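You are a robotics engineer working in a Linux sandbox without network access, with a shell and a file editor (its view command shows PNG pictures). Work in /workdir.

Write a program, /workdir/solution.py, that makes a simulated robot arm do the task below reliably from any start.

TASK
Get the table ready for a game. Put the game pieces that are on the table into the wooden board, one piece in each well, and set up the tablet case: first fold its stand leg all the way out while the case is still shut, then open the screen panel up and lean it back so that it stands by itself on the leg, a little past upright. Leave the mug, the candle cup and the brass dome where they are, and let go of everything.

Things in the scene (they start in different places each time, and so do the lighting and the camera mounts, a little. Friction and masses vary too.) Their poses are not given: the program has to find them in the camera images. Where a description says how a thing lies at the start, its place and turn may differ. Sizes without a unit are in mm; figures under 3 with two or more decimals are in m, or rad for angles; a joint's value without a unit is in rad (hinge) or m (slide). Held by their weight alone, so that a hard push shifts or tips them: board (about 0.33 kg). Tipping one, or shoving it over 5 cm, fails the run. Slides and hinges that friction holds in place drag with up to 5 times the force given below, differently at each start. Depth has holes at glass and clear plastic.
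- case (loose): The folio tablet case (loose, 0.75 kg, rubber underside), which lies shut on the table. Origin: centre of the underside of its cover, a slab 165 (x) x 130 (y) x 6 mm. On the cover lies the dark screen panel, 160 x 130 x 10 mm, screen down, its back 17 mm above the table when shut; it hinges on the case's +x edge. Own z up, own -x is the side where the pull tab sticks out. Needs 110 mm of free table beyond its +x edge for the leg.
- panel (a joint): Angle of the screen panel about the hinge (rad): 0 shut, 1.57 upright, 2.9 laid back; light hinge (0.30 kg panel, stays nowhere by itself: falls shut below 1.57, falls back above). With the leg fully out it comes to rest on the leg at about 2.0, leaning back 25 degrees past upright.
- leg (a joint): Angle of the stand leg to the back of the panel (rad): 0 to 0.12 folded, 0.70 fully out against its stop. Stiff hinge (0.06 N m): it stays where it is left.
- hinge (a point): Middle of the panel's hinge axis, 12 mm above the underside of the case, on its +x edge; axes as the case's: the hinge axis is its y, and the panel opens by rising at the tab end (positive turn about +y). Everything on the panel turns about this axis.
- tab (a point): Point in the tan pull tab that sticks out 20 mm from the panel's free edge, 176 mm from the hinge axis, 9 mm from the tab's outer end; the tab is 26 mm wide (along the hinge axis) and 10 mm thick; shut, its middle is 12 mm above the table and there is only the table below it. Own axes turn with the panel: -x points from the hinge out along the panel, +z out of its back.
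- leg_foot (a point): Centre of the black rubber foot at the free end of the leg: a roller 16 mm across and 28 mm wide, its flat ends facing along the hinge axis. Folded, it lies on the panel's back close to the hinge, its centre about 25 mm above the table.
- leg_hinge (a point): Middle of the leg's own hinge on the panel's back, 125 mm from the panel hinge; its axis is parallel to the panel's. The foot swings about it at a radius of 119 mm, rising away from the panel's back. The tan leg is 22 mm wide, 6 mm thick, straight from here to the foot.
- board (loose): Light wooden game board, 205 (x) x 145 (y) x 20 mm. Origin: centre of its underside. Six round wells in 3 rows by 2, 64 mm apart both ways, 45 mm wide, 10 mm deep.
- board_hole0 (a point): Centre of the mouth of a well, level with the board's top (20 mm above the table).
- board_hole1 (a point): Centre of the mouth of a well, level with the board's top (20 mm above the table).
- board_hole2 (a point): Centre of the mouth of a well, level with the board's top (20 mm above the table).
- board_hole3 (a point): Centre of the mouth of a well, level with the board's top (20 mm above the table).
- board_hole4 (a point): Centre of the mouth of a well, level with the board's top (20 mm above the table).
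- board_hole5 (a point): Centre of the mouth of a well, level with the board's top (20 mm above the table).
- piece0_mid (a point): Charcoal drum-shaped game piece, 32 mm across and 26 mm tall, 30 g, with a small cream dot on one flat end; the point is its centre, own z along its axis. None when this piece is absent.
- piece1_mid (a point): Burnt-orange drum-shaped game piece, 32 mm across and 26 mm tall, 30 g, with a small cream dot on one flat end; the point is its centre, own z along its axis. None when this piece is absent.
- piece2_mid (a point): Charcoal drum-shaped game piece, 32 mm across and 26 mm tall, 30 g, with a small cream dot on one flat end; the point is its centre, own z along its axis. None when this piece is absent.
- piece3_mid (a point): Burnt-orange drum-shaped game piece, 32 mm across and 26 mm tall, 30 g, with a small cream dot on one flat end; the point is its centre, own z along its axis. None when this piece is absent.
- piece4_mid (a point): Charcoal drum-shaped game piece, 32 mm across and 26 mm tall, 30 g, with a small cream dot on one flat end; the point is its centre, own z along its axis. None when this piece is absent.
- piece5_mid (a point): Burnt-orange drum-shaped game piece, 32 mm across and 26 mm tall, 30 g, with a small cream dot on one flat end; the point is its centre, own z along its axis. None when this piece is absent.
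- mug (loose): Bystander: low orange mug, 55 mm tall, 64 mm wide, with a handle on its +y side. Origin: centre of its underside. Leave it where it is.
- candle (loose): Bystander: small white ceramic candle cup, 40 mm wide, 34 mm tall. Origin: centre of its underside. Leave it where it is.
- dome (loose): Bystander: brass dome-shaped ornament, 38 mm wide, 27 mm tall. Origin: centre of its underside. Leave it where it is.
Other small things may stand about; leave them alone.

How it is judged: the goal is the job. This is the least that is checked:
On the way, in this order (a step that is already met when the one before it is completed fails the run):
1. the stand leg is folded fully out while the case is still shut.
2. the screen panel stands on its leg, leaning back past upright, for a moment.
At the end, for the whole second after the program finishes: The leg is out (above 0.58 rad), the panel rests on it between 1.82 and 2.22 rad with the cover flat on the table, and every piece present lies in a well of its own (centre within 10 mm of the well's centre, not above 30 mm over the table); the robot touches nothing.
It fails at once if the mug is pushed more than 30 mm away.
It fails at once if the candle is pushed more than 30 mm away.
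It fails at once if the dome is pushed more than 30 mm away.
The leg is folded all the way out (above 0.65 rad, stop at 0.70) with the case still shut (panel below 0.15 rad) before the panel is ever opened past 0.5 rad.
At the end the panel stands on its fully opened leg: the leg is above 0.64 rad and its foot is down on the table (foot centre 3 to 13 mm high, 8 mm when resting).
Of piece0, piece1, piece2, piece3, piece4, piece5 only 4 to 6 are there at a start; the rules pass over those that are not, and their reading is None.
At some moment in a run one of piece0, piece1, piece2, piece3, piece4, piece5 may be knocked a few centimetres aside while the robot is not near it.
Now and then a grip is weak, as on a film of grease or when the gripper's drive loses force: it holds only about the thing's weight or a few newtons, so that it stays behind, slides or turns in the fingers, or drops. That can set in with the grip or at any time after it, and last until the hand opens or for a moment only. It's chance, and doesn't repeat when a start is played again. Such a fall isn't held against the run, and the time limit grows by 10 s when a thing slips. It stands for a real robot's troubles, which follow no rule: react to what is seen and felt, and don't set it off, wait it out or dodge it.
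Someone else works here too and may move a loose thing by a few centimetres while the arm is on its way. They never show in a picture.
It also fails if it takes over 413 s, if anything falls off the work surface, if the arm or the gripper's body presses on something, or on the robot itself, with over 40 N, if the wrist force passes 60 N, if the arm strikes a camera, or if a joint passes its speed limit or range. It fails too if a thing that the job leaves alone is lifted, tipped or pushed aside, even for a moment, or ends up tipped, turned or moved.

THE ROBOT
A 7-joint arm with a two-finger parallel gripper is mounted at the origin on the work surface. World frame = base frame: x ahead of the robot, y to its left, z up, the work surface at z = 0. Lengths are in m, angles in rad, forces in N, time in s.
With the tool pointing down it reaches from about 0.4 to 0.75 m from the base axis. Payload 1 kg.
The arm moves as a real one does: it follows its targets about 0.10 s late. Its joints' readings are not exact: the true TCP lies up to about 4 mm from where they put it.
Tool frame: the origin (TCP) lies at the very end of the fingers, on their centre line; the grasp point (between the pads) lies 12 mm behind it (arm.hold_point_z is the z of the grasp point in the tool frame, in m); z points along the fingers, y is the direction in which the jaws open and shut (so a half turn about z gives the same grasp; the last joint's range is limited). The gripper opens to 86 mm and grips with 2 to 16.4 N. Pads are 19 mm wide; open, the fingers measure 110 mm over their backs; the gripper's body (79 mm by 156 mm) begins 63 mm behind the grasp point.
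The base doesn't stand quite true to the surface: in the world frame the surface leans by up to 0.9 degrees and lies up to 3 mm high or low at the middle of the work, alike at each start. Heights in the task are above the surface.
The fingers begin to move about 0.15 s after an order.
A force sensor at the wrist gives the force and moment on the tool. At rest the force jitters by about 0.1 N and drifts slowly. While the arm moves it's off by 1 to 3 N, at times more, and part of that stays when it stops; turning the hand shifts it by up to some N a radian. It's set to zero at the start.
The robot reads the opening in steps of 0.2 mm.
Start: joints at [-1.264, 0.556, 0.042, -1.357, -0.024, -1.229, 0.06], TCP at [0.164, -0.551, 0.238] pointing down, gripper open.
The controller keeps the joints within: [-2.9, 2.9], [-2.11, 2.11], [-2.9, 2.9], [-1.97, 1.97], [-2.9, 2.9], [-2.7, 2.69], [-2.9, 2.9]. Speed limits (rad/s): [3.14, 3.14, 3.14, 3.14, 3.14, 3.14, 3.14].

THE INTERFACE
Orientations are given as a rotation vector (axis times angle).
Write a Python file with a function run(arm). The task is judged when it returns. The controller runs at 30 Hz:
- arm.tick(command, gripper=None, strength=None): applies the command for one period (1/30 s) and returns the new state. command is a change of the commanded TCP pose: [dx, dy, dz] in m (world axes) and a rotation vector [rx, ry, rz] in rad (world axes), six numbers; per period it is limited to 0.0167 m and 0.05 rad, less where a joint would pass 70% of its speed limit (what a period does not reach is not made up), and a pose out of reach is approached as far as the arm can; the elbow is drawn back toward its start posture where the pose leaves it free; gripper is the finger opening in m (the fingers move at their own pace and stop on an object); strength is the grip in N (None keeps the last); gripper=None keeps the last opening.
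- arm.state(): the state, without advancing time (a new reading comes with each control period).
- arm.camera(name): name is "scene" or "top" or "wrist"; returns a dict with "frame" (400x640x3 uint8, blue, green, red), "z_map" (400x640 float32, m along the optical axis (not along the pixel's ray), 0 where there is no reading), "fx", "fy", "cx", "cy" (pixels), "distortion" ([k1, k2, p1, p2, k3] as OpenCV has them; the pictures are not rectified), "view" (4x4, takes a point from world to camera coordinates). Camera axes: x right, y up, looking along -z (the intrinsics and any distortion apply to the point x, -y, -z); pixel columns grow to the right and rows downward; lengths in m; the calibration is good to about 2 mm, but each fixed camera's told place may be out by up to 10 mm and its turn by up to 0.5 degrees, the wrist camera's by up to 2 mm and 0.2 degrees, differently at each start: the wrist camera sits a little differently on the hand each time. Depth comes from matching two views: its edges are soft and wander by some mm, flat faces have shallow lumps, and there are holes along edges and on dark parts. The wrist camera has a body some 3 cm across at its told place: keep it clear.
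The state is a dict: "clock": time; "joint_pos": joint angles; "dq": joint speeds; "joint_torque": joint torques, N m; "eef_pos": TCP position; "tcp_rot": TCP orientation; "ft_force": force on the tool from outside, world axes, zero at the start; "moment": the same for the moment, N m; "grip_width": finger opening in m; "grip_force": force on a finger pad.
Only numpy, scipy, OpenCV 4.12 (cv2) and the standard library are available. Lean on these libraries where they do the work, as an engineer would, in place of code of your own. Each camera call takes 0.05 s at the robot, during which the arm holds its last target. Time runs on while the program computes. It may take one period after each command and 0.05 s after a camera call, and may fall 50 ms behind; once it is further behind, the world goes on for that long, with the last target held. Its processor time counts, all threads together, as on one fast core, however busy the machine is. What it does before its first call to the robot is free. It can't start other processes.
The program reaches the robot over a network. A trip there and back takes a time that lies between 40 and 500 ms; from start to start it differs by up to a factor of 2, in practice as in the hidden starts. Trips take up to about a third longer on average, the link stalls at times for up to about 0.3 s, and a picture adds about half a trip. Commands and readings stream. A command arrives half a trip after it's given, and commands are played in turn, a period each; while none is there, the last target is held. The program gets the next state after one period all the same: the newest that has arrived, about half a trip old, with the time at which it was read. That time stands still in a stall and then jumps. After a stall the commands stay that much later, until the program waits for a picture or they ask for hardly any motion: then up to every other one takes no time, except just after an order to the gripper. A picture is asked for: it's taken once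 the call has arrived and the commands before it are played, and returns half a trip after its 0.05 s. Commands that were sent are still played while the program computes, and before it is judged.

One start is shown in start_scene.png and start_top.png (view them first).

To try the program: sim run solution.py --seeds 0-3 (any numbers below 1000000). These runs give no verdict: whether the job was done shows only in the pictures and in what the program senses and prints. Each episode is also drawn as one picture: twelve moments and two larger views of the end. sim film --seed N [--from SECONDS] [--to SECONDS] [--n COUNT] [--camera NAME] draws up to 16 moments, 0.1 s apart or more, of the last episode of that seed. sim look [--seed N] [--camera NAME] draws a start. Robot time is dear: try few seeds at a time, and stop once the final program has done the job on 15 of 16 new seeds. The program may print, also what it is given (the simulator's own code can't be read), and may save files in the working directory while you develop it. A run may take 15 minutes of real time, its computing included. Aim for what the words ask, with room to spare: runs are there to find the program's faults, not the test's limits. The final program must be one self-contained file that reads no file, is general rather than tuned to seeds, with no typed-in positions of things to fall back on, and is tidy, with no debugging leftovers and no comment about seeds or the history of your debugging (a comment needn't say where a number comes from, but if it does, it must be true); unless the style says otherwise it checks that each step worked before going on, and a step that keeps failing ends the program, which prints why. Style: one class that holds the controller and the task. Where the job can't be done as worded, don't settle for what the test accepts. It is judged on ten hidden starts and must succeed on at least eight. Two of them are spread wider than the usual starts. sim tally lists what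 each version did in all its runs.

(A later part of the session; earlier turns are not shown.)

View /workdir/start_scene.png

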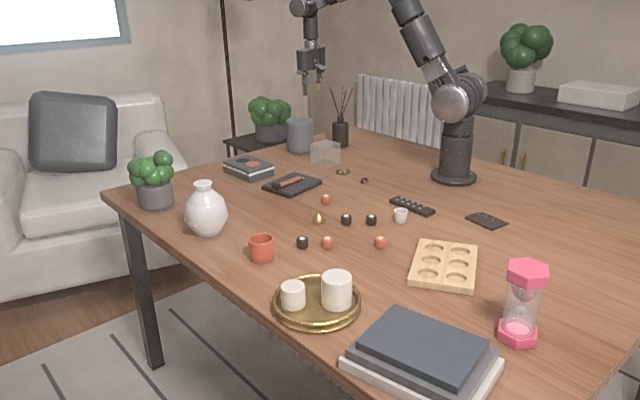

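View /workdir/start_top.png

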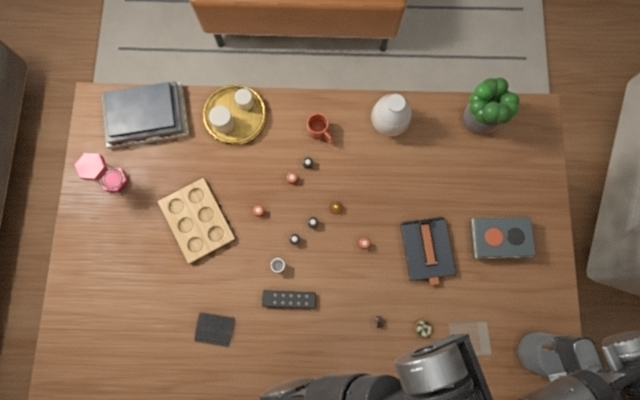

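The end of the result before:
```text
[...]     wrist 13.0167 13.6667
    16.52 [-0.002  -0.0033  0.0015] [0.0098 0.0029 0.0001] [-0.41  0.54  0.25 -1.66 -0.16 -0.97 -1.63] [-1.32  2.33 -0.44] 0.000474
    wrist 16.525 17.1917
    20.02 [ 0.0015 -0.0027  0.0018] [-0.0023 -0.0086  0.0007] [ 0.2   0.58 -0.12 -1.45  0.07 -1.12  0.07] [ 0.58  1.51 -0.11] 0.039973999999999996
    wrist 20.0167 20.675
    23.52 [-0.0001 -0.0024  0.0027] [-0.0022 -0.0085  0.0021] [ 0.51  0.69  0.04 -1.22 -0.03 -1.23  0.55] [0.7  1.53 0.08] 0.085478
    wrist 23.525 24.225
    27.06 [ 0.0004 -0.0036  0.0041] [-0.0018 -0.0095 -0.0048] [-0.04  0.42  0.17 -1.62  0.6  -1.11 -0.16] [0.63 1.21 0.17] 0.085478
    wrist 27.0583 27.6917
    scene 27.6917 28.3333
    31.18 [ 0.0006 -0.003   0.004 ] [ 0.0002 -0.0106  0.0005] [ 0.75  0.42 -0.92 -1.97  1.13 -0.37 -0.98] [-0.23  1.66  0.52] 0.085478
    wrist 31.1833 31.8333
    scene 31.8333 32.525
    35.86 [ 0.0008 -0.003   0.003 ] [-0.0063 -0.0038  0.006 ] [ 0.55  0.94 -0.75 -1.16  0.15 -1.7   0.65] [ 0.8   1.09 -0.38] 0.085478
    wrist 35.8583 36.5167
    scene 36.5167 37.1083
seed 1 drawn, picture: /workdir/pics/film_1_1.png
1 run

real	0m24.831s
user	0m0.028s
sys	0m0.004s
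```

```bash
cd /workdir; cat > an.py <<'E'
import pickle,numpy as np,cv2
from scipy.spatial.transform import Rotation as R
np.set_printoptions(precision=4,suppress=True,linewidth=160)
log,pics=pickle.load(open('data/probe.pk','rb'))
ims=[]
for n,c,s in pics:
    T=np.linalg.inv(c['view'])
    if n=='wrist':
        H=np.eye(4);H[:3,:3]=R.from_rotvec(s['tcp_rot']).as_matrix();H[:3,3]=s['eef_pos']
        X=np.linalg.inv(H)@T
        print(n,X[:3,3],R.from_matrix(X[:3,:3]).as_rotvec())
        z=c['z_map']; ims.append(np.hstack([c['frame'],cv2.applyColorMap(np.clip(z/.5*255,0,255).astype(np.uint8),cv2.COLORMAP_TURBO)]))
    else: print(n,T[:3,3])
for n,c,s in pics[:3]: print({k:v for k,v in c.items() if k not in('frame','z_map')})
print(X)
cv2.imwrite('m.png',np.vstack(ims[1:5]));cv2.imwrite('m2.png',np.vstack(ims[5:9]))
for c,s in log[50:150:3]: print(round(s['clock'],3),c[:3],s['eef_pos'],s['ft_force'])
E
python3 an.py
```

View /workdir/m.png

View /workdir/pics/film_1_1.png

```text
top [ 0.2938 -0.0029  1.3543]
scene [1.4208 0.9098 0.6055]
wrist [ 0.0672 -0.0047 -0.146 ] [2.0835 2.0837 0.2707]
wrist [ 0.0672 -0.0047 -0.146 ] [2.0834 2.0837 0.2705]
wrist [ 0.0672 -0.0047 -0.1459] [2.0833 2.0835 0.271 ]
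top [ 0.2938 -0.0029  1.3543]
wrist [ 0.0669 -0.0048 -0.1457] [2.0831 2.0832 0.2719]
wrist [ 0.0673 -0.0048 -0.1478] [2.0811 2.0822 0.2684]
wrist [ 0.0675 -0.0047 -0.1459] [2.0835 2.084  0.2704]
wrist [ 0.0675 -0.0053 -0.1469] [2.0856 2.0845 0.27  ]
wrist [ 0.0671 -0.0049 -0.1464] [2.0837 2.084  0.2698]
scene [1.4208 0.9098 0.6055]
wrist [ 0.0672 -0.0047 -0.146 ] [2.0836 2.0837 0.2708]
scene [1.4208 0.9098 0.6055]
wrist [ 0.0673 -0.0046 -0.146 ] [2.0831 2.0841 0.2703]
scene [1.4208 0.9098 0.6055]
{'fx': 462.19014182723805, 'fy': 462.19014182723805, 'cx': 322.5505186580582, 'cy': 199.45086692830023, 'distortion': array([0.0209, 0.    , 0.    , 0.    , 0.    ]), 'view': array([[-0.0368, -0.9993, -0.0083,  0.0192],
       [ 0.9767, -0.0377,  0.2112, -0.5732],
       [-0.2114, -0.0004,  0.9774, -1.2616],
       [ 0.    ,  0.    ,  0.    ,  1.    ]])}
{'fx': 508.38603795810917, 'fy': 508.38603795810917, 'cx': 324.69267804189724, 'cy': 208.09608804620228, 'distortion': array([0.0062, 0.    , 0.    , 0.    , 0.    ]), 'view': array([[-0.7354,  0.6774,  0.0151,  0.4193],
       [-0.2718, -0.3154,  0.9092,  0.1226],
       [ 0.6207,  0.6645,  0.4161, -1.7384],
       [ 0.    ,  0.    ,  0.    ,  1.    ]])}
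{'fx': 409.5358169694857, 'fy': 409.5358169694857, 'cx': 316.37947425624526, 'cy': 200.5422359312278, 'distortion': array([-0.0955,  0.    ,  0.    ,  0.    ,  0.    ]), 'view': array([[-0.9582, -0.286 , -0.002 ,  0.006 ],
       [ 0.2764, -0.9241, -0.264 , -0.5166],
       [ 0.0736, -0.2535,  0.9645, -0.5363],
       [ 0.    ,  0.    ,  0.    ,  1.    ]])}
[[-0.0005  0.9668  0.2554  0.0673]
 [ 1.      0.0005 -0.0002 -0.0046]
 [-0.0003  0.2554 -0.9668 -0.146 ]
 [ 0.      0.      0.      1.    ]]
3.4 [0. 0. 0.] [ 0.1643 -0.5507  0.3385] [0.1335 0.2441 0.2441]
3.475 [0. 0. 0.] [ 0.1642 -0.5507  0.3383] [ 0.3319  0.1764 -0.1647]
3.592 [ 0.0006  0.0005 -0.    ] [ 0.1642 -0.5507  0.3384] [ 0.2544  0.3819 -0.1701]
3.7 [ 0.0018  0.0014 -0.    ] [ 0.1642 -0.5508  0.3383] [ 0.1949  0.207  -0.3466]
3.8 [ 0.0028  0.0022 -0.0001] [ 0.1643 -0.5511  0.3387] [ 0.3022  0.4214 -0.1554]
3.883 [ 0.0037  0.0028 -0.0001] [ 0.1644 -0.5511  0.3386] [ 0.3069  0.3576 -0.2465]
4.0 [ 0.0045  0.0034 -0.0001] [ 0.1644 -0.5511  0.3387] [ 0.0971  0.4822 -0.0946]
4.083 [ 0.0051  0.0039 -0.0001] [ 0.1646 -0.5511  0.3387] [ 0.1249  0.1695 -0.381 ]
4.183 [ 0.0056  0.0043 -0.0001] [ 0.1662 -0.5495  0.3402] [-0.8212 -0.4877  0.2957]
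4.3 [ 0.006   0.0046 -0.0001] [ 0.1771 -0.5414  0.3393] [ 0.6455  0.111  -0.2335]
4.392 [ 0.0063  0.0048 -0.0001] [ 0.1879 -0.5331  0.3387] [-0.0919 -0.0751  0.9771]
4.492 [ 0.0064  0.0049 -0.0001] [ 0.2012 -0.5227  0.3384] [-0.0284  0.7983  0.5406]
4.6 [ 0.0064  0.0049 -0.0001] [ 0.2181 -0.5098  0.3379] [ 0.9812 -0.2719  0.7343]
4.683 [ 0.0063  0.0048 -0.0001] [ 0.232  -0.4989  0.3377] [ 0.9942 -0.1005 -0.6134]
4.792 [ 0.006   0.0046 -0.0001] [ 0.2461 -0.488   0.3373] [-0.9872 -0.4995  0.2561]
4.883 [ 0.0056  0.0043 -0.0001] [ 0.2623 -0.4753  0.3368] [ 0.2895 -0.2348  0.0487]
5.0 [ 0.0051  0.0039 -0.0001] [ 0.2856 -0.4576  0.3365] [-0.2759 -0.2099  0.7081]
5.092 [ 0.0045  0.0034 -0.0001] [ 0.3027 -0.4443  0.3362] [-0.105   0.6024  0.3773]
5.192 [ 0.0037  0.0028 -0.0001] [ 0.322  -0.4294  0.3359] [0.7184 0.278  0.9276]
5.283 [ 0.0028  0.0022 -0.0001] [ 0.3388 -0.4164  0.3355] [ 0.0044 -0.0723 -0.5986]
5.4 [ 0.0018  0.0014 -0.    ] [ 0.3591 -0.4006  0.3352] [ 0.2971 -0.0643 -0.7181]
5.467 [ 0.0006  0.0005 -0.    ] [ 0.3696 -0.3919  0.3353] [0.4359 0.6571 0.0324]
5.592 [0. 0. 0.] [ 0.3867 -0.3767  0.3354] [ 0.6871  1.6938 -0.567 ]
5.683 [0. 0. 0.] [ 0.3985 -0.3687  0.3358] [ 0.8722  1.0362 -0.3058]
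5.783 [0. 0. 0.] [ 0.4084 -0.3616  0.3343] [ 0.9716  1.062  -0.5344]
5.883 [0. 0. 0.] [ 0.4157 -0.3566  0.3335] [ 0.6634  1.0496 -0.2746]
6.0 [0. 0. 0.] [ 0.4204 -0.3533  0.3331] [0.0249 0.3405 0.1964]
6.092 [0. 0. 0.] [ 0.4221 -0.3523  0.333 ] [ 1.0194  1.1174 -0.0243]
6.192 [0. 0. 0.] [ 0.421  -0.3536  0.3331] [ 0.5128  1.1043 -0.086 ]
6.283 [0. 0. 0.] [ 0.4201 -0.3543  0.3331] [ 0.2581  0.7268 -0.1894]
7.083 [ 0.0001  0.0002 -0.0001] [ 0.4203 -0.3537  0.333 ] [0.5836 0.7609 0.2254]
7.183 [ 0.0005  0.0011 -0.0004] [ 0.4204 -0.3536  0.333 ] [ 0.4575  0.6789 -0.0987]
7.292 [ 0.001   0.0019 -0.0008] [ 0.4204 -0.3537  0.333 ] [0.62   0.6821 0.0512]
7.367 [ 0.0013  0.0027 -0.0011] [ 0.4204 -0.3536  0.333 ] [0.4793 0.7698 0.0901]
```

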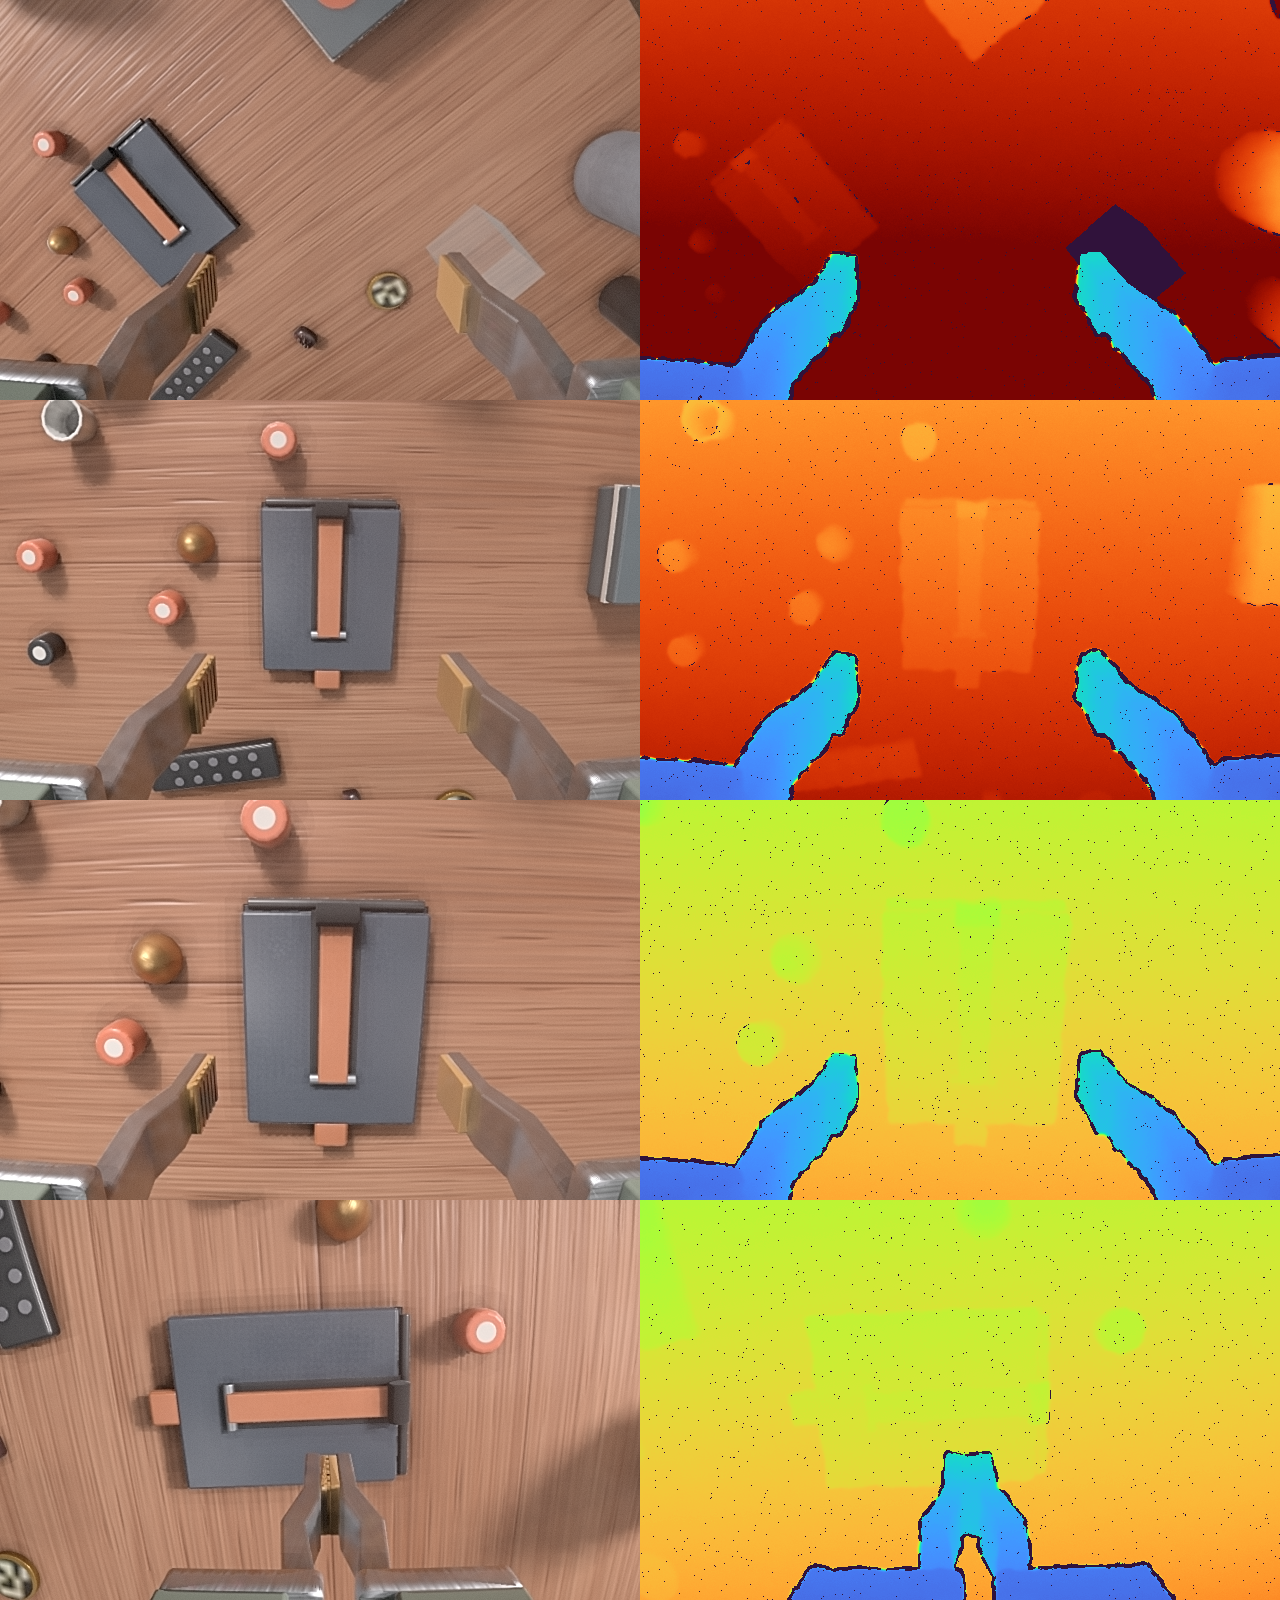

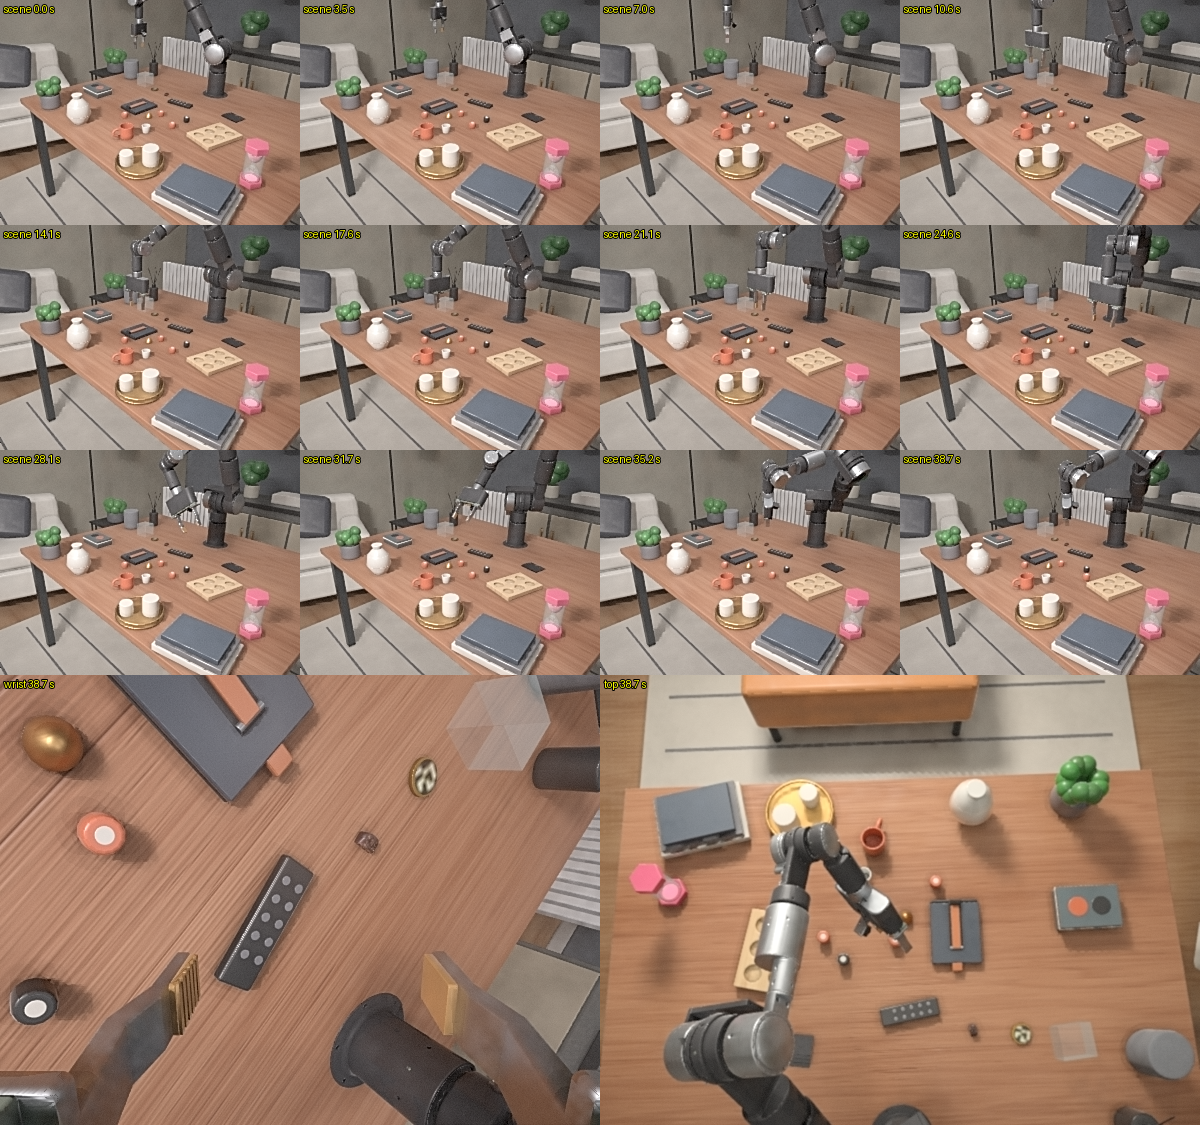

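```bash
cd /workdir; cat > kin.py <<'E'
import pickle,numpy as np,itertools
from scipy.spatial.transform import Rotation as R
from scipy.optimize import least_squares
np.set_printoptions(precision=4,suppress=True,linewidth=160)
log,pics=pickle.load(open('data/probe.pk','rb'))
q=np.array([s['joint_pos'] for c,s in log])[::3];p=np.array([s['eef_pos'] for c,s in log])[::3];r=R.from_rotvec([s['tcp_rot'] for c,s in log][::3])
best=[]
for sg in itertools.product([1,-1],repeat=7):
    Rs=[R.identity(len(q))]
    for i in range(7):
        ax=np.array([0,0,1.] if i%2==0 else [0,1.,0])*sg[i]
        Rs.append(Rs[-1]*R.from_rotvec(q[:,i:i+1]*ax))
    E=Rs[-1].inv()*r; m=E.mean(); best.append(((E*m.inv()).magnitude().mean(),sg,m.as_rotvec(),Rs))
best.sort(key=lambda b:b[0])
for b in best[:3]:print(b[:3])
Rs=best[0][3]
# offsets: x,z for each link + y
A=np.concatenate([x.as_matrix() for x in Rs],axis=2)
for name,idx in (('z',[2,8,14,23]),('xz',[2,3,6,8,9,12,14,15,18,21,23]),('xyz',[0,1,2,3,4,6,8,9,10,12,14,15,16,18,21,22,23])):
    B=A[:,:,idx].reshape(-1,len(idx)); x=np.linalg.lstsq(B,p.ravel(),rcond=None)[0]
    print(name,[(i//3,'xyz'[i%3],round(v,4)) for i,v in zip(idx,x)],np.abs(B@x-p.ravel()).max())
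E
python3 kin.py
```

```text
(np.float64(3.850314121056054e-16), (1, 1, 1, -1, 1, -1, 1), array([0.    , 0.    , 3.1416]))
(np.float64(0.35163413603925514), (1, 1, 1, 1, -1, -1, -1), array([-3.0709,  0.0358, -0.2673]))
(np.float64(0.4006923532887813), (1, -1, 1, 1, 1, 1, 1), array([-0.1987,  0.0889,  3.134 ]))
z [(0, 'z', np.float64(0.2786)), (2, 'z', np.float64(0.3831)), (4, 'z', np.float64(0.3844)), (7, 'z', np.float64(0.2301))] 0.08326348500604941
xz [(0, 'z', np.float64(0.4551)), (1, 'x', np.float64(0.1097)), (2, 'x', np.float64(0.0407)), (2, 'z', np.float64(0.3573)), (3, 'x', np.float64(-0.1219)), (4, 'x', np.float64(0.1609)), (4, 'z', np.float64(0.3674)), (5, 'x', np.float64(-0.0746)), (6, 'x', np.float64(-0.05)), (7, 'x', np.float64(0.0222)), (7, 'z', np.float64(0.3555))] 0.05194021248934594
xyz [(0, 'x', np.float64(-0.0)), (0, 'y', np.float64(0.0)), (0, 'z', np.float64(0.2822)), (1, 'x', np.float64(0.0)), (1, 'y', np.float64(0.0943)), (2, 'x', np.float64(-0.0)), (2, 'z', np.float64(0.4531)), (3, 'x', np.float64(0.0)), (3, 'y', np.float64(-0.0725)), (4, 'x', np.float64(-0.0)), (4, 'z', np.float64(0.3519)), (5, 'x', np.float64(-0.0)), (5, 'y', np.float64(-0.0459)), (6, 'x', np.float64(-0.0)), (7, 'x', np.float64(0.0)), (7, 'y', np.float64(0.0)), (7, 'z', np.float64(0.3092))] 1.1102230246251565e-15
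```

```bash
cd /workdir; cat > an2.py <<'E'
import pickle,numpy as np,cv2
from scipy.spatial.transform import Rotation as R
np.set_printoptions(precision=4,suppress=True,linewidth=160)
log,pics=pickle.load(open('data/probe.pk','rb'))
def cloud(c):
    K=np.array([[c['fx'],0,c['cx']],[0,c['fy'],c['cy']],[0,0,1]])
    g=np.stack(np.meshgrid(np.arange(640.),np.arange(400.)),-1).reshape(-1,1,2)
    n=cv2.undistortPoints(g,K,c['distortion']).reshape(400,640,2)
    d=np.dstack([n[...,0],-n[...,1],-np.ones((400,640))]);T=np.linalg.inv(c['view'])
    return (d*c['z_map'][...,None])@T[:3,:3].T+T[:3,3]
out=[]
for i,(n,c,s) in enumerate(pics):
    P=cloud(c); ok=(c['z_map']>0)&(P[...,0]>.2)&(P[...,0]<.9)&(abs(P[...,1])<.6)
    co=np.zeros(3);A=np.dstack([P[...,0]-.55,P[...,1],np.ones((400,640))])
    for t in (.02,.01,.005,.003,.003):
        m=ok&(abs(P[...,2]-A@co)<t)
        if m.sum()<100:break
        co=np.linalg.lstsq(A[m],P[m][:,2],rcond=None)[0]
    h=P[...,2]-A@co
    print(i,n,co,h[m].std())
    im=cv2.applyColorMap(np.clip((h+.005)/.045*255,0,255).astype(np.uint8),cv2.COLORMAP_TURBO);im[c['z_map']==0]=0
    if i in(5,4,6,9): out.append(np.hstack([c['frame'],im]))
    if i in (6,7,8):
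        L=(P-s['eef_pos'])@R.from_rotvec(s['tcp_rot']).as_matrix(); f=(c['z_map']>0)&(c['z_map']<.2)
        L=L[f]*1000
        print('width',s['grip_width'])
        for z in range(4,-90,-6):
            k=(L[:,2]<z)&(L[:,2]>z-6)
            if k.sum()>20: 
                a=L[k&(L[:,1]>0)];b=L[k&(L[:,1]<0)]
                print(z,k.sum(),np.percentile(L[k,0],[2,50,98]).round(1),np.percentile(a[:,1],[2,98]).round(1),np.percentile(b[:,1],[2,98]).round(1))
cv2.imwrite('m.png',np.vstack(out))
cv2.imwrite('m2.png',np.hstack([cv2.resize(pics[6][1]['frame'][80:360,180:480],None,fx=3,fy=3,interpolation=cv2.INTER_CUBIC),cv2.resize(pics[7][1]['frame'][90:370,140:440],None,fx=3,fy=3,interpolation=cv2.INTER_CUBIC)]))
E
python3 an2.py
```

View /workdir/m.png

View /workdir/m2.png

```text
0 top [-0.0159  0.0043 -0.0035] 0.0016490836106086194
1 scene [-0.012   0.001  -0.0085] 0.001568059850574997
2 wrist [-0.0148  0.0032  0.0053] 0.0008017766156339479
3 wrist [-0.018   0.0013  0.0036] 0.0009435769752536142
4 wrist [-0.0198 -0.0013  0.0024] 0.0008499248330909937
5 top [-0.0162  0.0047 -0.0037] 0.0016617693313270136
6 wrist [-0.0198 -0.0014  0.0022] 0.0007426393675868417
width 0.085478
4 134 [-39.6  -2.3   7.7] [42.9 71.9] [-70. -44.]
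-2 330 [-33.5   4.4   9. ] [41.6 61.7] [-65.6 -43. ]
-8 747 [-20.5   4.7   9.2] [41.4 58. ] [-56.  -42.4]
-14 839 [-21.2   4.4   9.3] [41.4 59.2] [-63.5 -42.4]
-20 969 [-19.4   4.4   9.4] [41.5 56.5] [-66.5 -42.4]
-26 1769 [-13.    1.5   9.1] [41.6 54.4] [-56.  -42.9]
-32 1300 [-14.1   3.4   9.2] [44.3 58.5] [-61.3 -45.6]
-38 1873 [-11.5   2.8   9.3] [44.8 57.1] [-58.8 -46.2]
-44 2114 [-10.4   2.5   9.3] [46.3 56.3] [-58.2 -47.7]
-50 1736 [-9.5  3.7  9.3] [47.6 56.8] [-57.9 -49. ]
-56 1740 [-8.2  5.4  9.5] [47.  58.5] [-60.  -48.3]
-62 1764 [-5.6  6.6  9.4] [46.1 59.8] [-56.3 -47.6]
-68 1673 [-0.7  8.1  9.9] [45.7 53.2] [-61.3 -46.8]
-74 1084 [ 3.6  8.5 15.1] [44.8 61.5] [-68.7 -46.3]
-80 2576 [ 9.4 17.5 18.8] [44.2 57.2] [-65.3 -45.7]
-86 3630 [13.7 17.4 18.8] [44.2 54.5] [-62.6 -45.8]
7 wrist [-0.0198 -0.0031  0.0019] 0.0007445717486920669
width 0.000474
4 50 [-44.4   4.9   6.8] [ 0.8 25.1] [-29.6  -1.9]
-2 116 [-34.8   7.7   9.1] [ 0.3 23.3] [-17.5  -0.3]
-8 324 [-23.9   8.6   9.4] [ 0.2 16.2] [-10.1  -0.2]
-14 370 [-23.8   8.4   9.4] [ 0.2 13.6] [-12.4  -0.3]
-20 420 [-21.8   8.5   9.5] [ 0.2 17.2] [-17.3  -0.3]
-26 1094 [-11.2   4.7   9.3] [ 0.2 11.1] [-8.3 -0.1]
-32 730 [-14.5   6.5   9.5] [ 0.8 13.8] [-15.7  -1.7]
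-38 917 [-11.2   7.6   9.7] [ 2.9 15.1] [-14.6  -3.7]
-44 1167 [-8.7  7.   9.9] [ 4.  15.1] [-14.4  -4.6]
-50 957 [-7.1  8.6  9.8] [ 5.3 33.5] [-16.9  -5.7]
-56 808 [-1.9  9.  10. ] [ 5.4 24.3] [-16.2  -5.7]
-62 947 [ 1.7  9.  10. ] [ 4.9 12.6] [-24.   -5.6]
-68 699 [ 3.6  9.1 10.4] [ 4.6 29.6] [-39.6  -3.3]
-74 276 [ 6.1 12.2 14.8] [ 3.5 40.1] [-36.5  -3.4]
-80 1499 [12.4 17.9 18.8] [ 3.1 34.4] [-34.2  -3.9]
-86 7464 [16.7 18.3 19.3] [ 3.2 30.4] [-31.1  -4.5]
8 wrist [-0.0199 -0.0035  0.0021] 0.0008047091067580141
width 0.039973999999999996
4 88 [-43.6   0.7   7.5] [20.2 46.5] [-42.4 -20.6]
-2 217 [-40.6   7.5   9.5] [19.3 38. ] [-73.5 -20.2]
-8 460 [-31.2   8.8   9.8] [18.8 35.5] [-32.  -19.8]
-14 578 [-17.8   8.5  10.1] [18.6 46.4] [-37.8 -19.6]
-20 715 [-26.2   8.3  10.3] [18.6 48.2] [-33.7 -19.6]
-26 1561 [-12.9   3.2   9.8] [18.9 34.2] [-30.5 -20. ]
-32 999 [-17.    6.1  10.1] [21.7 37. ] [-38.5 -23.1]
-38 1485 [-12.6   4.5  10.1] [22.4 38.7] [-35.6 -23.6]
-44 1761 [-9.4  5.  10.2] [23.8 35.1] [-35.5 -25.1]
-50 1273 [-8.7  7.4 10.1] [25.2 38.9] [-43.8 -26.4]
-56 1125 [-5.5  8.9 10.2] [24.6 62.6] [-49.4 -25.8]
-62 1341 [-3.   9.  10.3] [23.8 57.5] [-51.6 -25.3]
-68 994 [ 1.2  9.2 11.6] [23.1 56.3] [-57.5 -24.5]
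-74 646 [ 5.7 11.1 16.3] [22.6 60.8] [-59.  -23.6]
-80 3511 [12.7 18.4 19.4] [22.1 51.9] [-52.  -23.1]
-86 6788 [16.4 18.6 19.6] [22.3 49.9] [-50.9 -23.6]
9 wrist [-0.0192 -0.0057  0.0026] 0.0007885915216359703
10 wrist [-0.0175 -0.0024  0.002 ] 0.0009387317049564175
11 scene [-0.0117  0.0009 -0.0085] 0.0015703937232364406
12 wrist [-0.0175 -0.0045  0.0014] 0.0009028114135216565
13 scene [-0.012   0.0004 -0.0083] 0.0015758623133584262
14 wrist [-0.0195 -0.0023  0.0019] 0.0009316758316549159
15 scene [-0.0109  0.0006 -0.0081] 0.0016003542083065363
```

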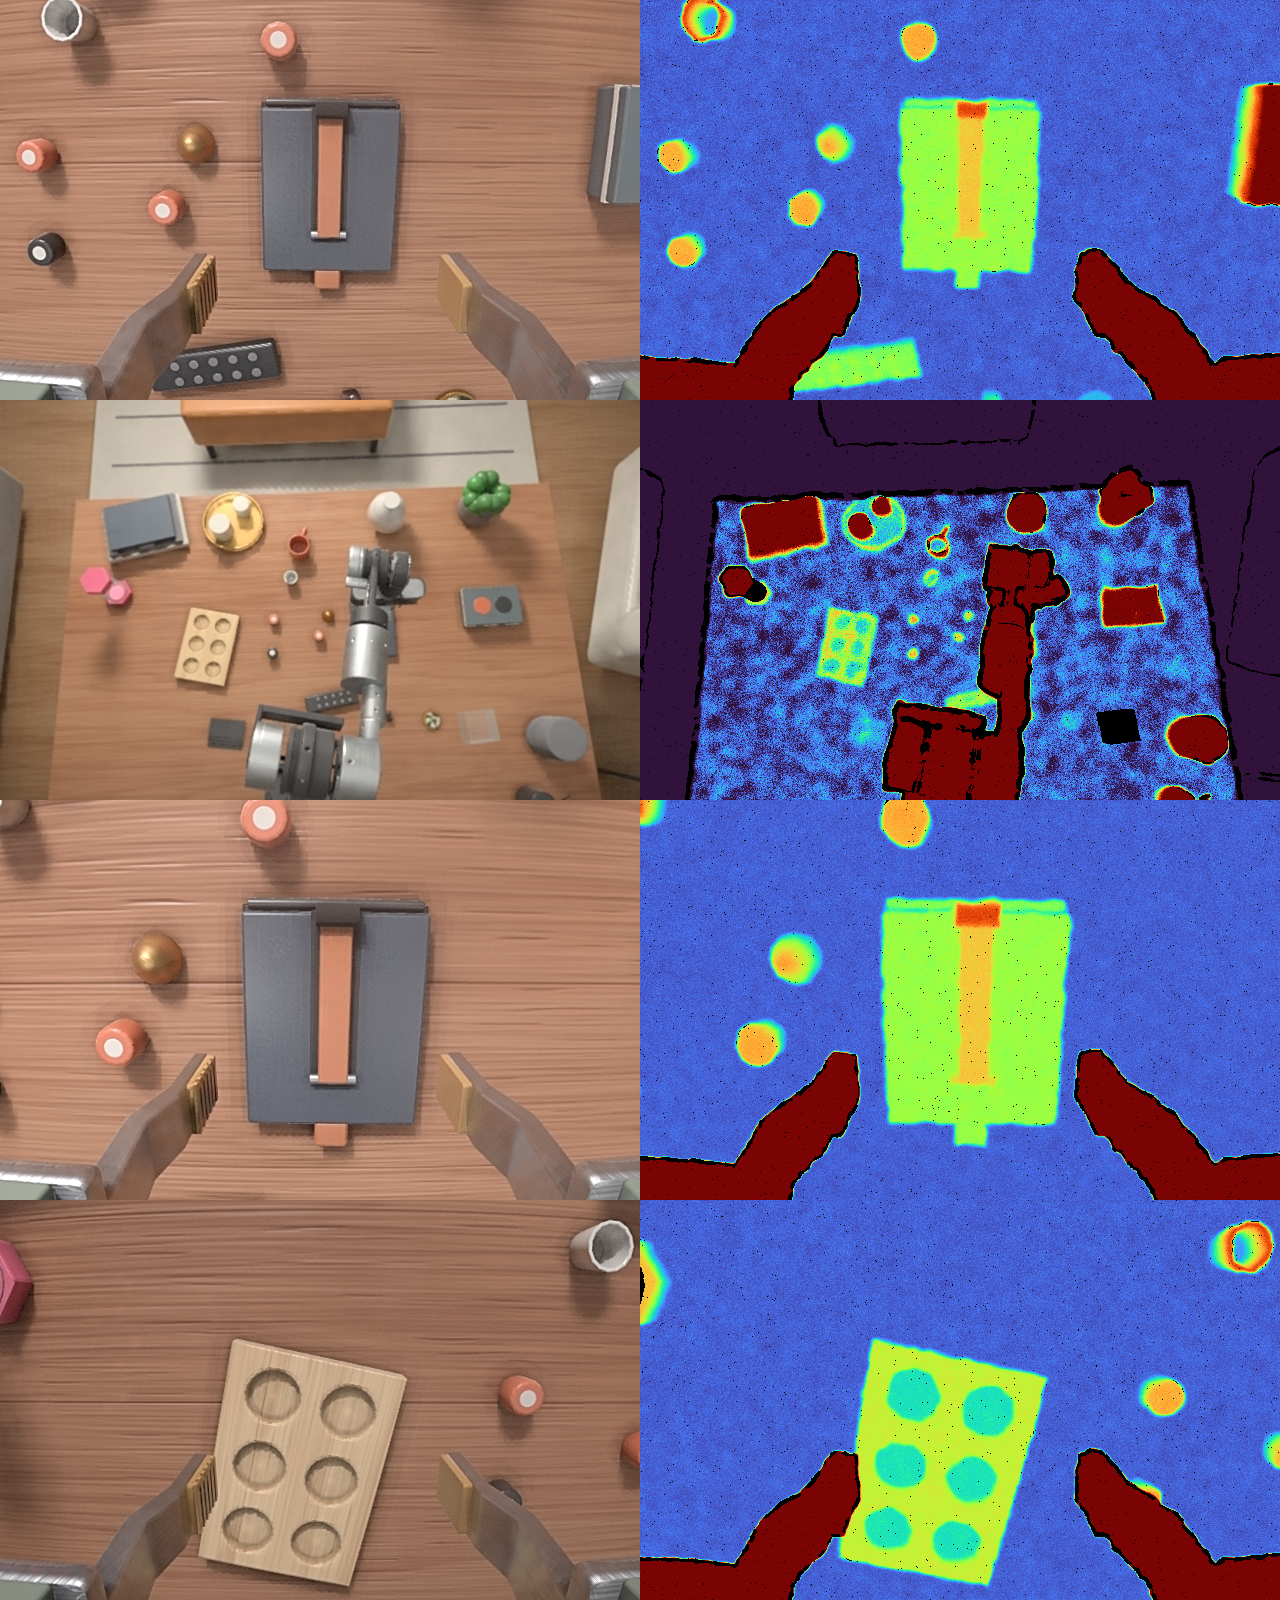

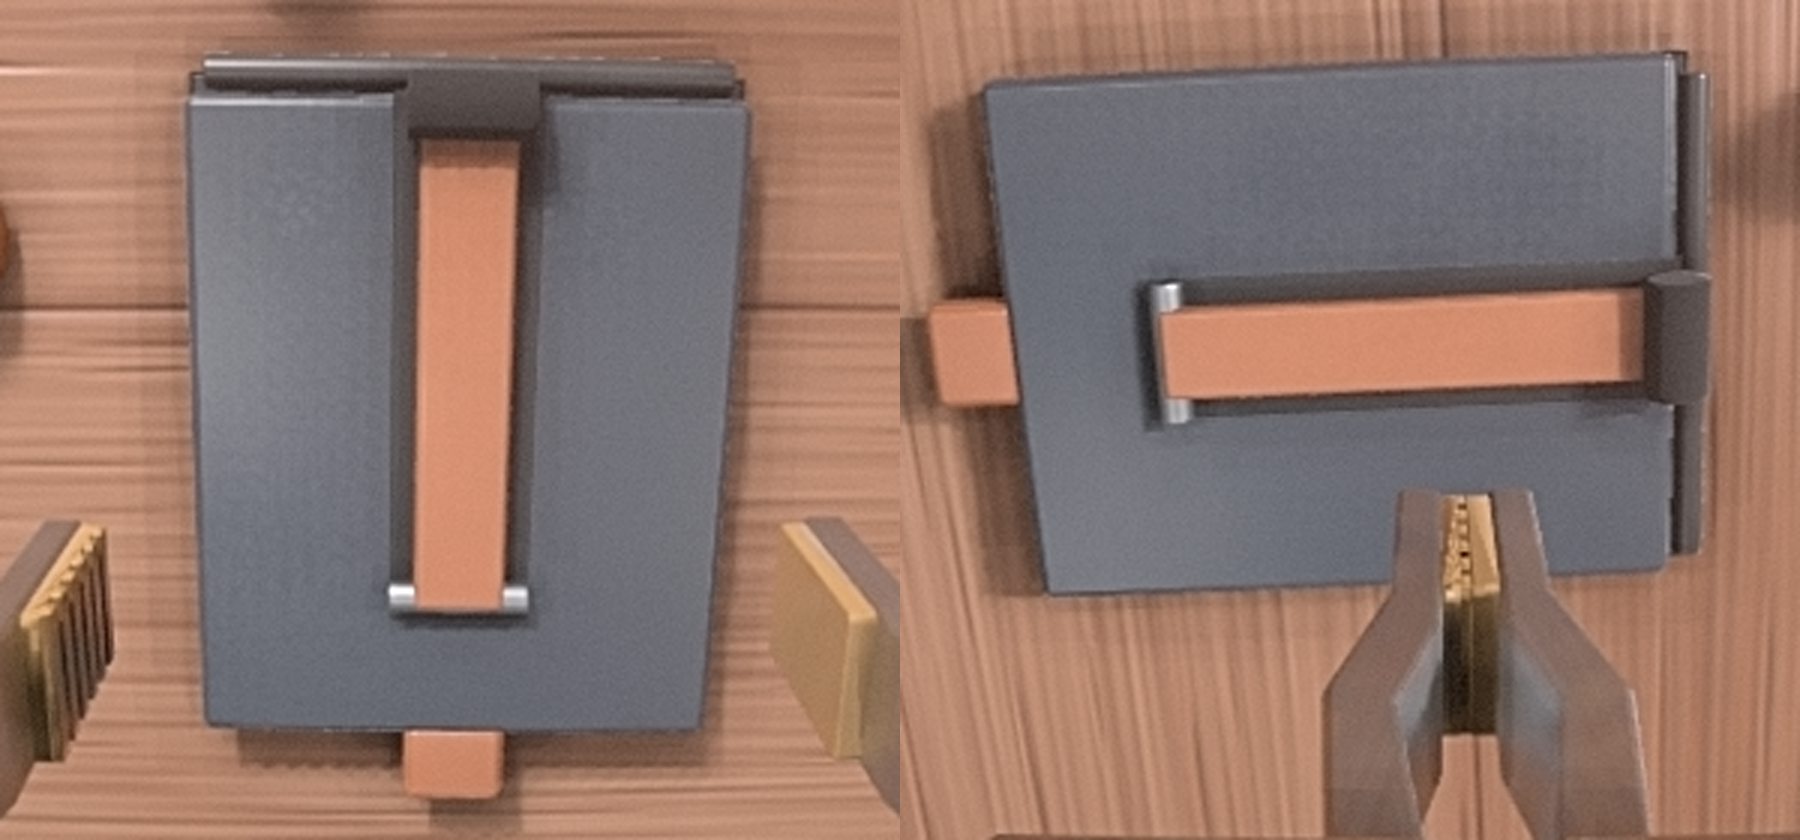

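```bash
cd /workdir; cat > an3.py <<'E'
exec(open('an2.py').read().split('out=[]')[0])
c=pics[4][1];f=cv2.blur(c['frame'],(3,3));hs=cv2.cvtColor(f,cv2.COLOR_BGR2HSV)
for n,(u,v) in dict(orange=(289,35),orange2=(45,150),char=(50,243),dome=(200,150),dome2=(190,138),table=(450,100),panel=(290,200),glare=(272,170),leg=(329,180),foot=(330,108)).items(): print(n,f[v,u],hs[v,u])
f=pics[9][1]['frame'];print('board',f[230,300],cv2.cvtColor(f,cv2.COLOR_BGR2HSV)[230,300])
for i in (6,7):
    c=pics[i][1];P=cloud(c);ok=c['z_map']>.2
    co=np.zeros(3);A=np.dstack([P[...,0]-.55,P[...,1],np.ones((400,640))])
    for t in (.02,.01,.005,.003,.003):
        m=ok&(abs(P[...,2]-A@co)<t);co=np.linalg.lstsq(A[m],P[m][:,2],rcond=None)[0]
    h=P[...,2]-A@co; f=c['frame'].astype(float)
    m=ok&(h>.014)&(h<.02)&(f[...,0]>f[...,2]*.95)
    n,l,st,_=cv2.connectedComponentsWithStats(cv2.morphologyEx(m.astype(np.uint8),cv2.MORPH_OPEN,np.ones((3,3))));m=l==1+np.argmax(st[1:,4])
    r=cv2.minAreaRect((P[m][:,:2]*1000).astype(np.float32));print(r)
    a=np.radians((r[2]+45)%90-45);L=(P[...,:2]*1000-r[0])@np.array([[np.cos(a),-np.sin(a)],[np.sin(a),np.cos(a)]])
    for y0 in (0,35):
        print([(x,round(np.median(h[k])*1000,1)) for x in list(range(-108,-76,2))+list(range(-54,-30,2))+list(range(-30,60,15))+list(range(60,96,2)) if (k:=ok&(abs(L[...,0]-x)<1)&(abs(L[...,1]-y0)<7)).any()].__repr__().replace('np.float64',''))
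t=[(round(s['clock'],2),s['grip_width'],s['grip_force']) for c,s in log if 13.6<s['clock']<15.6]
print(t[::2])
print(np.array([np.r_[s['clock'],s['eef_pos']*1000,np.abs(s['dq']).max()] for c,s in log if 12.3<s['clock']<13.9]))
E
python3 an3.py
```

```text
orange [121 143 225] [  6 118 225]
orange2 [ 62  82 156] [  6 154 156]
char [49 53 65] [ 8 63 65]
dome [ 49  77 116] [ 13 147 116]
dome2 [142 196 234] [ 18 100 234]
table [ 99 122 169] [ 10 106 169]
panel [120 112 112] [120  17 120]
glare [127 120 121] [124  14 127]
leg [108 136 203] [  9 119 203]
foot [71 73 83] [ 5 37 83]
board [142 173 203] [ 15  77 203]
((495.20709228515625, -160.86703491210938), (127.01973724365234, 159.0176239013672), 89.02894592285156)
[(-108, (3.3)), (-106, (4.8)), (-104, (7.4)), (-102, (9.5)), (-100, (11.7)), (-98, (13.8)), (-96, (15.9)), (-94, (16.5)), (-92, (16.8)), (-90, (16.7)), (-88, (17.0)), (-86, (16.8)), (-84, (17.1)), (-82, (17.0)), (-80, (16.6)), (-78, (16.6)), (-54, (16.9)), (-52, (17.0)), (-50, (16.8)), (-48, (17.5)), (-46, (18.4)), (-44, (20.9)), (-42, (22.4)), (-40, (23.7)), (-38, (24.2)), (-36, (24.1)), (-34, (24.3)), (-32, (24.2)), (-30, (24.2)), (-15, (24.0)), (0, (23.8)), (15, (24.0)), (30, (24.1)), (45, (23.9)), (60, (23.8)), (62, (24.1)), (64, (23.9)), (66, (24.1)), (68, (23.9)), (70, (25.8)), (72, (29.4)), (74, (31.3)), (76, (32.7)), (78, (32.7)), (80, (32.8)), (82, (32.0)), (84, (29.3)), (86, (18.0)), (88, (7.8)), (90, (0.7)), (92, (0.1)), (94, (0.2))]
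[(-108, (-0.2)), (-106, (0.1)), (-104, (0.3)), (-102, (0.1)), (-100, (0.3)), (-98, (-0.2)), (-96, (0.0)), (-94, (-0.1)), (-92, (-0.2)), (-90, (0.6)), (-88, (2.2)), (-86, (4.9)), (-84, (6.8)), (-82, (10.2)), (-80, (13.0)), (-78, (14.4)), (-54, (17.1)), (-52, (17.1)), (-50, (17.1)), (-48, (17.1)), (-46, (17.1)), (-44, (16.8)), (-42, (17.0)), (-40, (16.9)), (-38, (16.9)), (-36, (16.8)), (-34, (16.6)), (-32, (16.8)), (-30, (16.8)), (-15, (17.1)), (0, (16.7)), (15, (17.3)), (30, (16.8)), (45, (16.8)), (60, (16.9)), (62, (16.8)), (64, (16.6)), (66, (16.7)), (68, (17.1)), (70, (17.1)), (72, (17.2)), (74, (17.0)), (76, (16.9)), (78, (15.8)), (80, (12.0)), (82, (15.0)), (84, (15.8)), (86, (15.1)), (88, (4.9)), (90, (0.2)), (92, (0.1)), (94, (0.1))]
((495.32611083984375, -161.90557861328125), (127.1246109008789, 158.00318908691406), 89.13460540771484)
[(-108, (0.8)), (-106, (3.0)), (-104, (6.9)), (-102, (8.6)), (-100, (12.0)), (-98, (15.2)), (-96, (16.3)), (-94, (16.5)), (-92, (16.9)), (-90, (16.8)), (-88, (17.0)), (-86, (16.8)), (-84, (16.9)), (-82, (16.9)), (-80, (16.6)), (-78, (16.9)), (-54, (17.3)), (-52, (17.0)), (-50, (16.8)), (-48, (17.0)), (-46, (17.3)), (-44, (19.1)), (-42, (22.0)), (-40, (23.4)), (-38, (24.3)), (-36, (24.0)), (-34, (23.8)), (-32, (23.9)), (-30, (23.8)), (-15, (24.0)), (0, (24.4)), (15, (24.1)), (30, (23.9)), (45, (23.9)), (60, (24.0)), (62, (23.9)), (64, (24.1)), (66, (24.2)), (68, (24.1)), (70, (24.8)), (72, (28.5)), (74, (31.2)), (76, (32.3)), (78, (32.7)), (80, (32.3)), (82, (31.5)), (84, (28.2)), (86, (22.3)), (88, (15.2)), (90, (9.5)), (92, (4.0)), (94, (1.1))]
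[(-108, (-0.1)), (-106, (0.1)), (-104, (-0.1)), (-102, (0.1)), (-100, (0.3)), (-98, (0.1)), (-96, (0.2)), (-94, (0.1)), (-92, (0.2)), (-90, (-0.1)), (-88, (-0.1)), (-86, (0.9)), (-84, (3.3)), (-82, (6.7)), (-80, (10.8)), (-78, (14.3)), (-54, (17.0)), (-52, (16.9)), (-50, (16.8)), (-48, (16.8)), (-46, (16.7)), (-44, (17.3)), (-42, (16.9)), (-40, (16.9)), (-38, (16.9)), (-36, (16.9)), (-34, (16.7)), (-32, (16.8)), (-30, (16.8)), (-15, (17.0)), (0, (16.7)), (15, (17.3)), (30, (16.9)), (45, (17.0)), (60, (17.1)), (62, (17.1)), (64, (16.7)), (66, (16.9)), (68, (17.1)), (70, (16.8)), (72, (16.8)), (74, (16.9)), (76, (16.1)), (78, (14.7)), (80, (14.5)), (82, (15.7)), (84, (15.5)), (86, (13.5)), (88, (9.8)), (90, (4.4)), (92, (0.6)), (94, (0.3))]
[(13.7, 0.085478, 0.0), (13.78, 0.085478, 0.0), (13.82, 0.085478, 0.0), (13.92, 0.085478, 0.0), (13.97, 0.085478, 0.0), (14.06, 0.085478, 0.0), (14.12, 0.085478, 0.0), (14.18, 0.085478, 0.0), (14.26, 0.083424, 0.0), (14.32, 0.07425999999999999, 0.0), (14.35, 0.07015199999999999, 0.0), (14.4, 0.061461999999999996, 0.0), (14.51, 0.04187, 0.0), (14.57, 0.029703999999999998, 0.0), (14.66, 0.014535999999999999, 0.0), (14.7, 0.00711, 0.0), (14.78, 0.001264, 0.0), (14.84, 0.000474, 0.0), (14.9, 0.000474, 0.0), (14.96, 0.000474, 0.0), (15.05, 0.000474, 0.0), (15.12, 0.000474, 0.0), (15.15, 0.000474, 0.0), (15.25, 0.000474, 0.0), (15.32, 0.000474, 0.0), (15.39, 0.000474, 0.0), (15.46, 0.000474, 0.0), (15.53, 0.000474, 0.0), (15.53, 0.000474, 0.0)]
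[[  12.325   521.1611 -153.7294  180.874     0.3016]
 [  12.3583  520.976  -153.6408  176.5403    0.2899]
 [  12.3917  520.9395 -153.6675  172.6437    0.2816]
 [  12.425   521.0365 -153.7356  169.0578    0.2676]
 [  12.4583  521.0506 -153.7476  165.6248    0.243 ]
 [  12.4917  520.8903 -153.6969  162.3493    0.2096]
 [  12.525   520.6412 -153.6287  159.3824    0.1786]
 [  12.5667  520.3674 -153.5537  156.3825    0.1397]
 [  12.6     520.247  -153.5457  154.6285    0.1014]
 [  12.6333  520.205  -153.5358  153.4952    0.0632]
 [  12.6667  520.2024 -153.5578  152.9329    0.0407]
 [  12.7     520.3207 -153.6179  152.8605    0.0385]
 [  12.7333  520.5217 -153.7202  153.0498    0.0371]
 [  12.7667  520.5097 -153.7454  153.2012    0.0372]
 [  12.7833  520.4141 -153.7249  153.2162    0.0377]
 [  12.8083  520.2385 -153.6562  153.1561    0.0347]
 [  12.8417  520.0386 -153.5584  153.0471    0.032 ]
 [  12.8667  519.9586 -153.5322  153.0359    0.0329]
 [  12.8917  519.8779 -153.5356  153.1071    0.035 ]
 [  12.925   519.8448 -153.5807  153.186     0.0338]
 [  12.9833  519.5326 -153.4435  152.7707    0.031 ]
 [  13.0167  519.1908 -153.3332  152.4648    0.0324]
 [  13.7     520.4224 -153.6853  152.921     0.0021]
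 [  13.75    520.462  -153.687   152.9279    0.0011]
 [  13.7833  520.4764 -153.6823  152.9443    0.0016]
 [  13.8083  520.4993 -153.6691  152.9527    0.0009]
 [  13.825   520.5141 -153.6957  152.9764    0.0014]
 [  13.8583  520.5156 -153.6826  152.9611    0.0009]]
```

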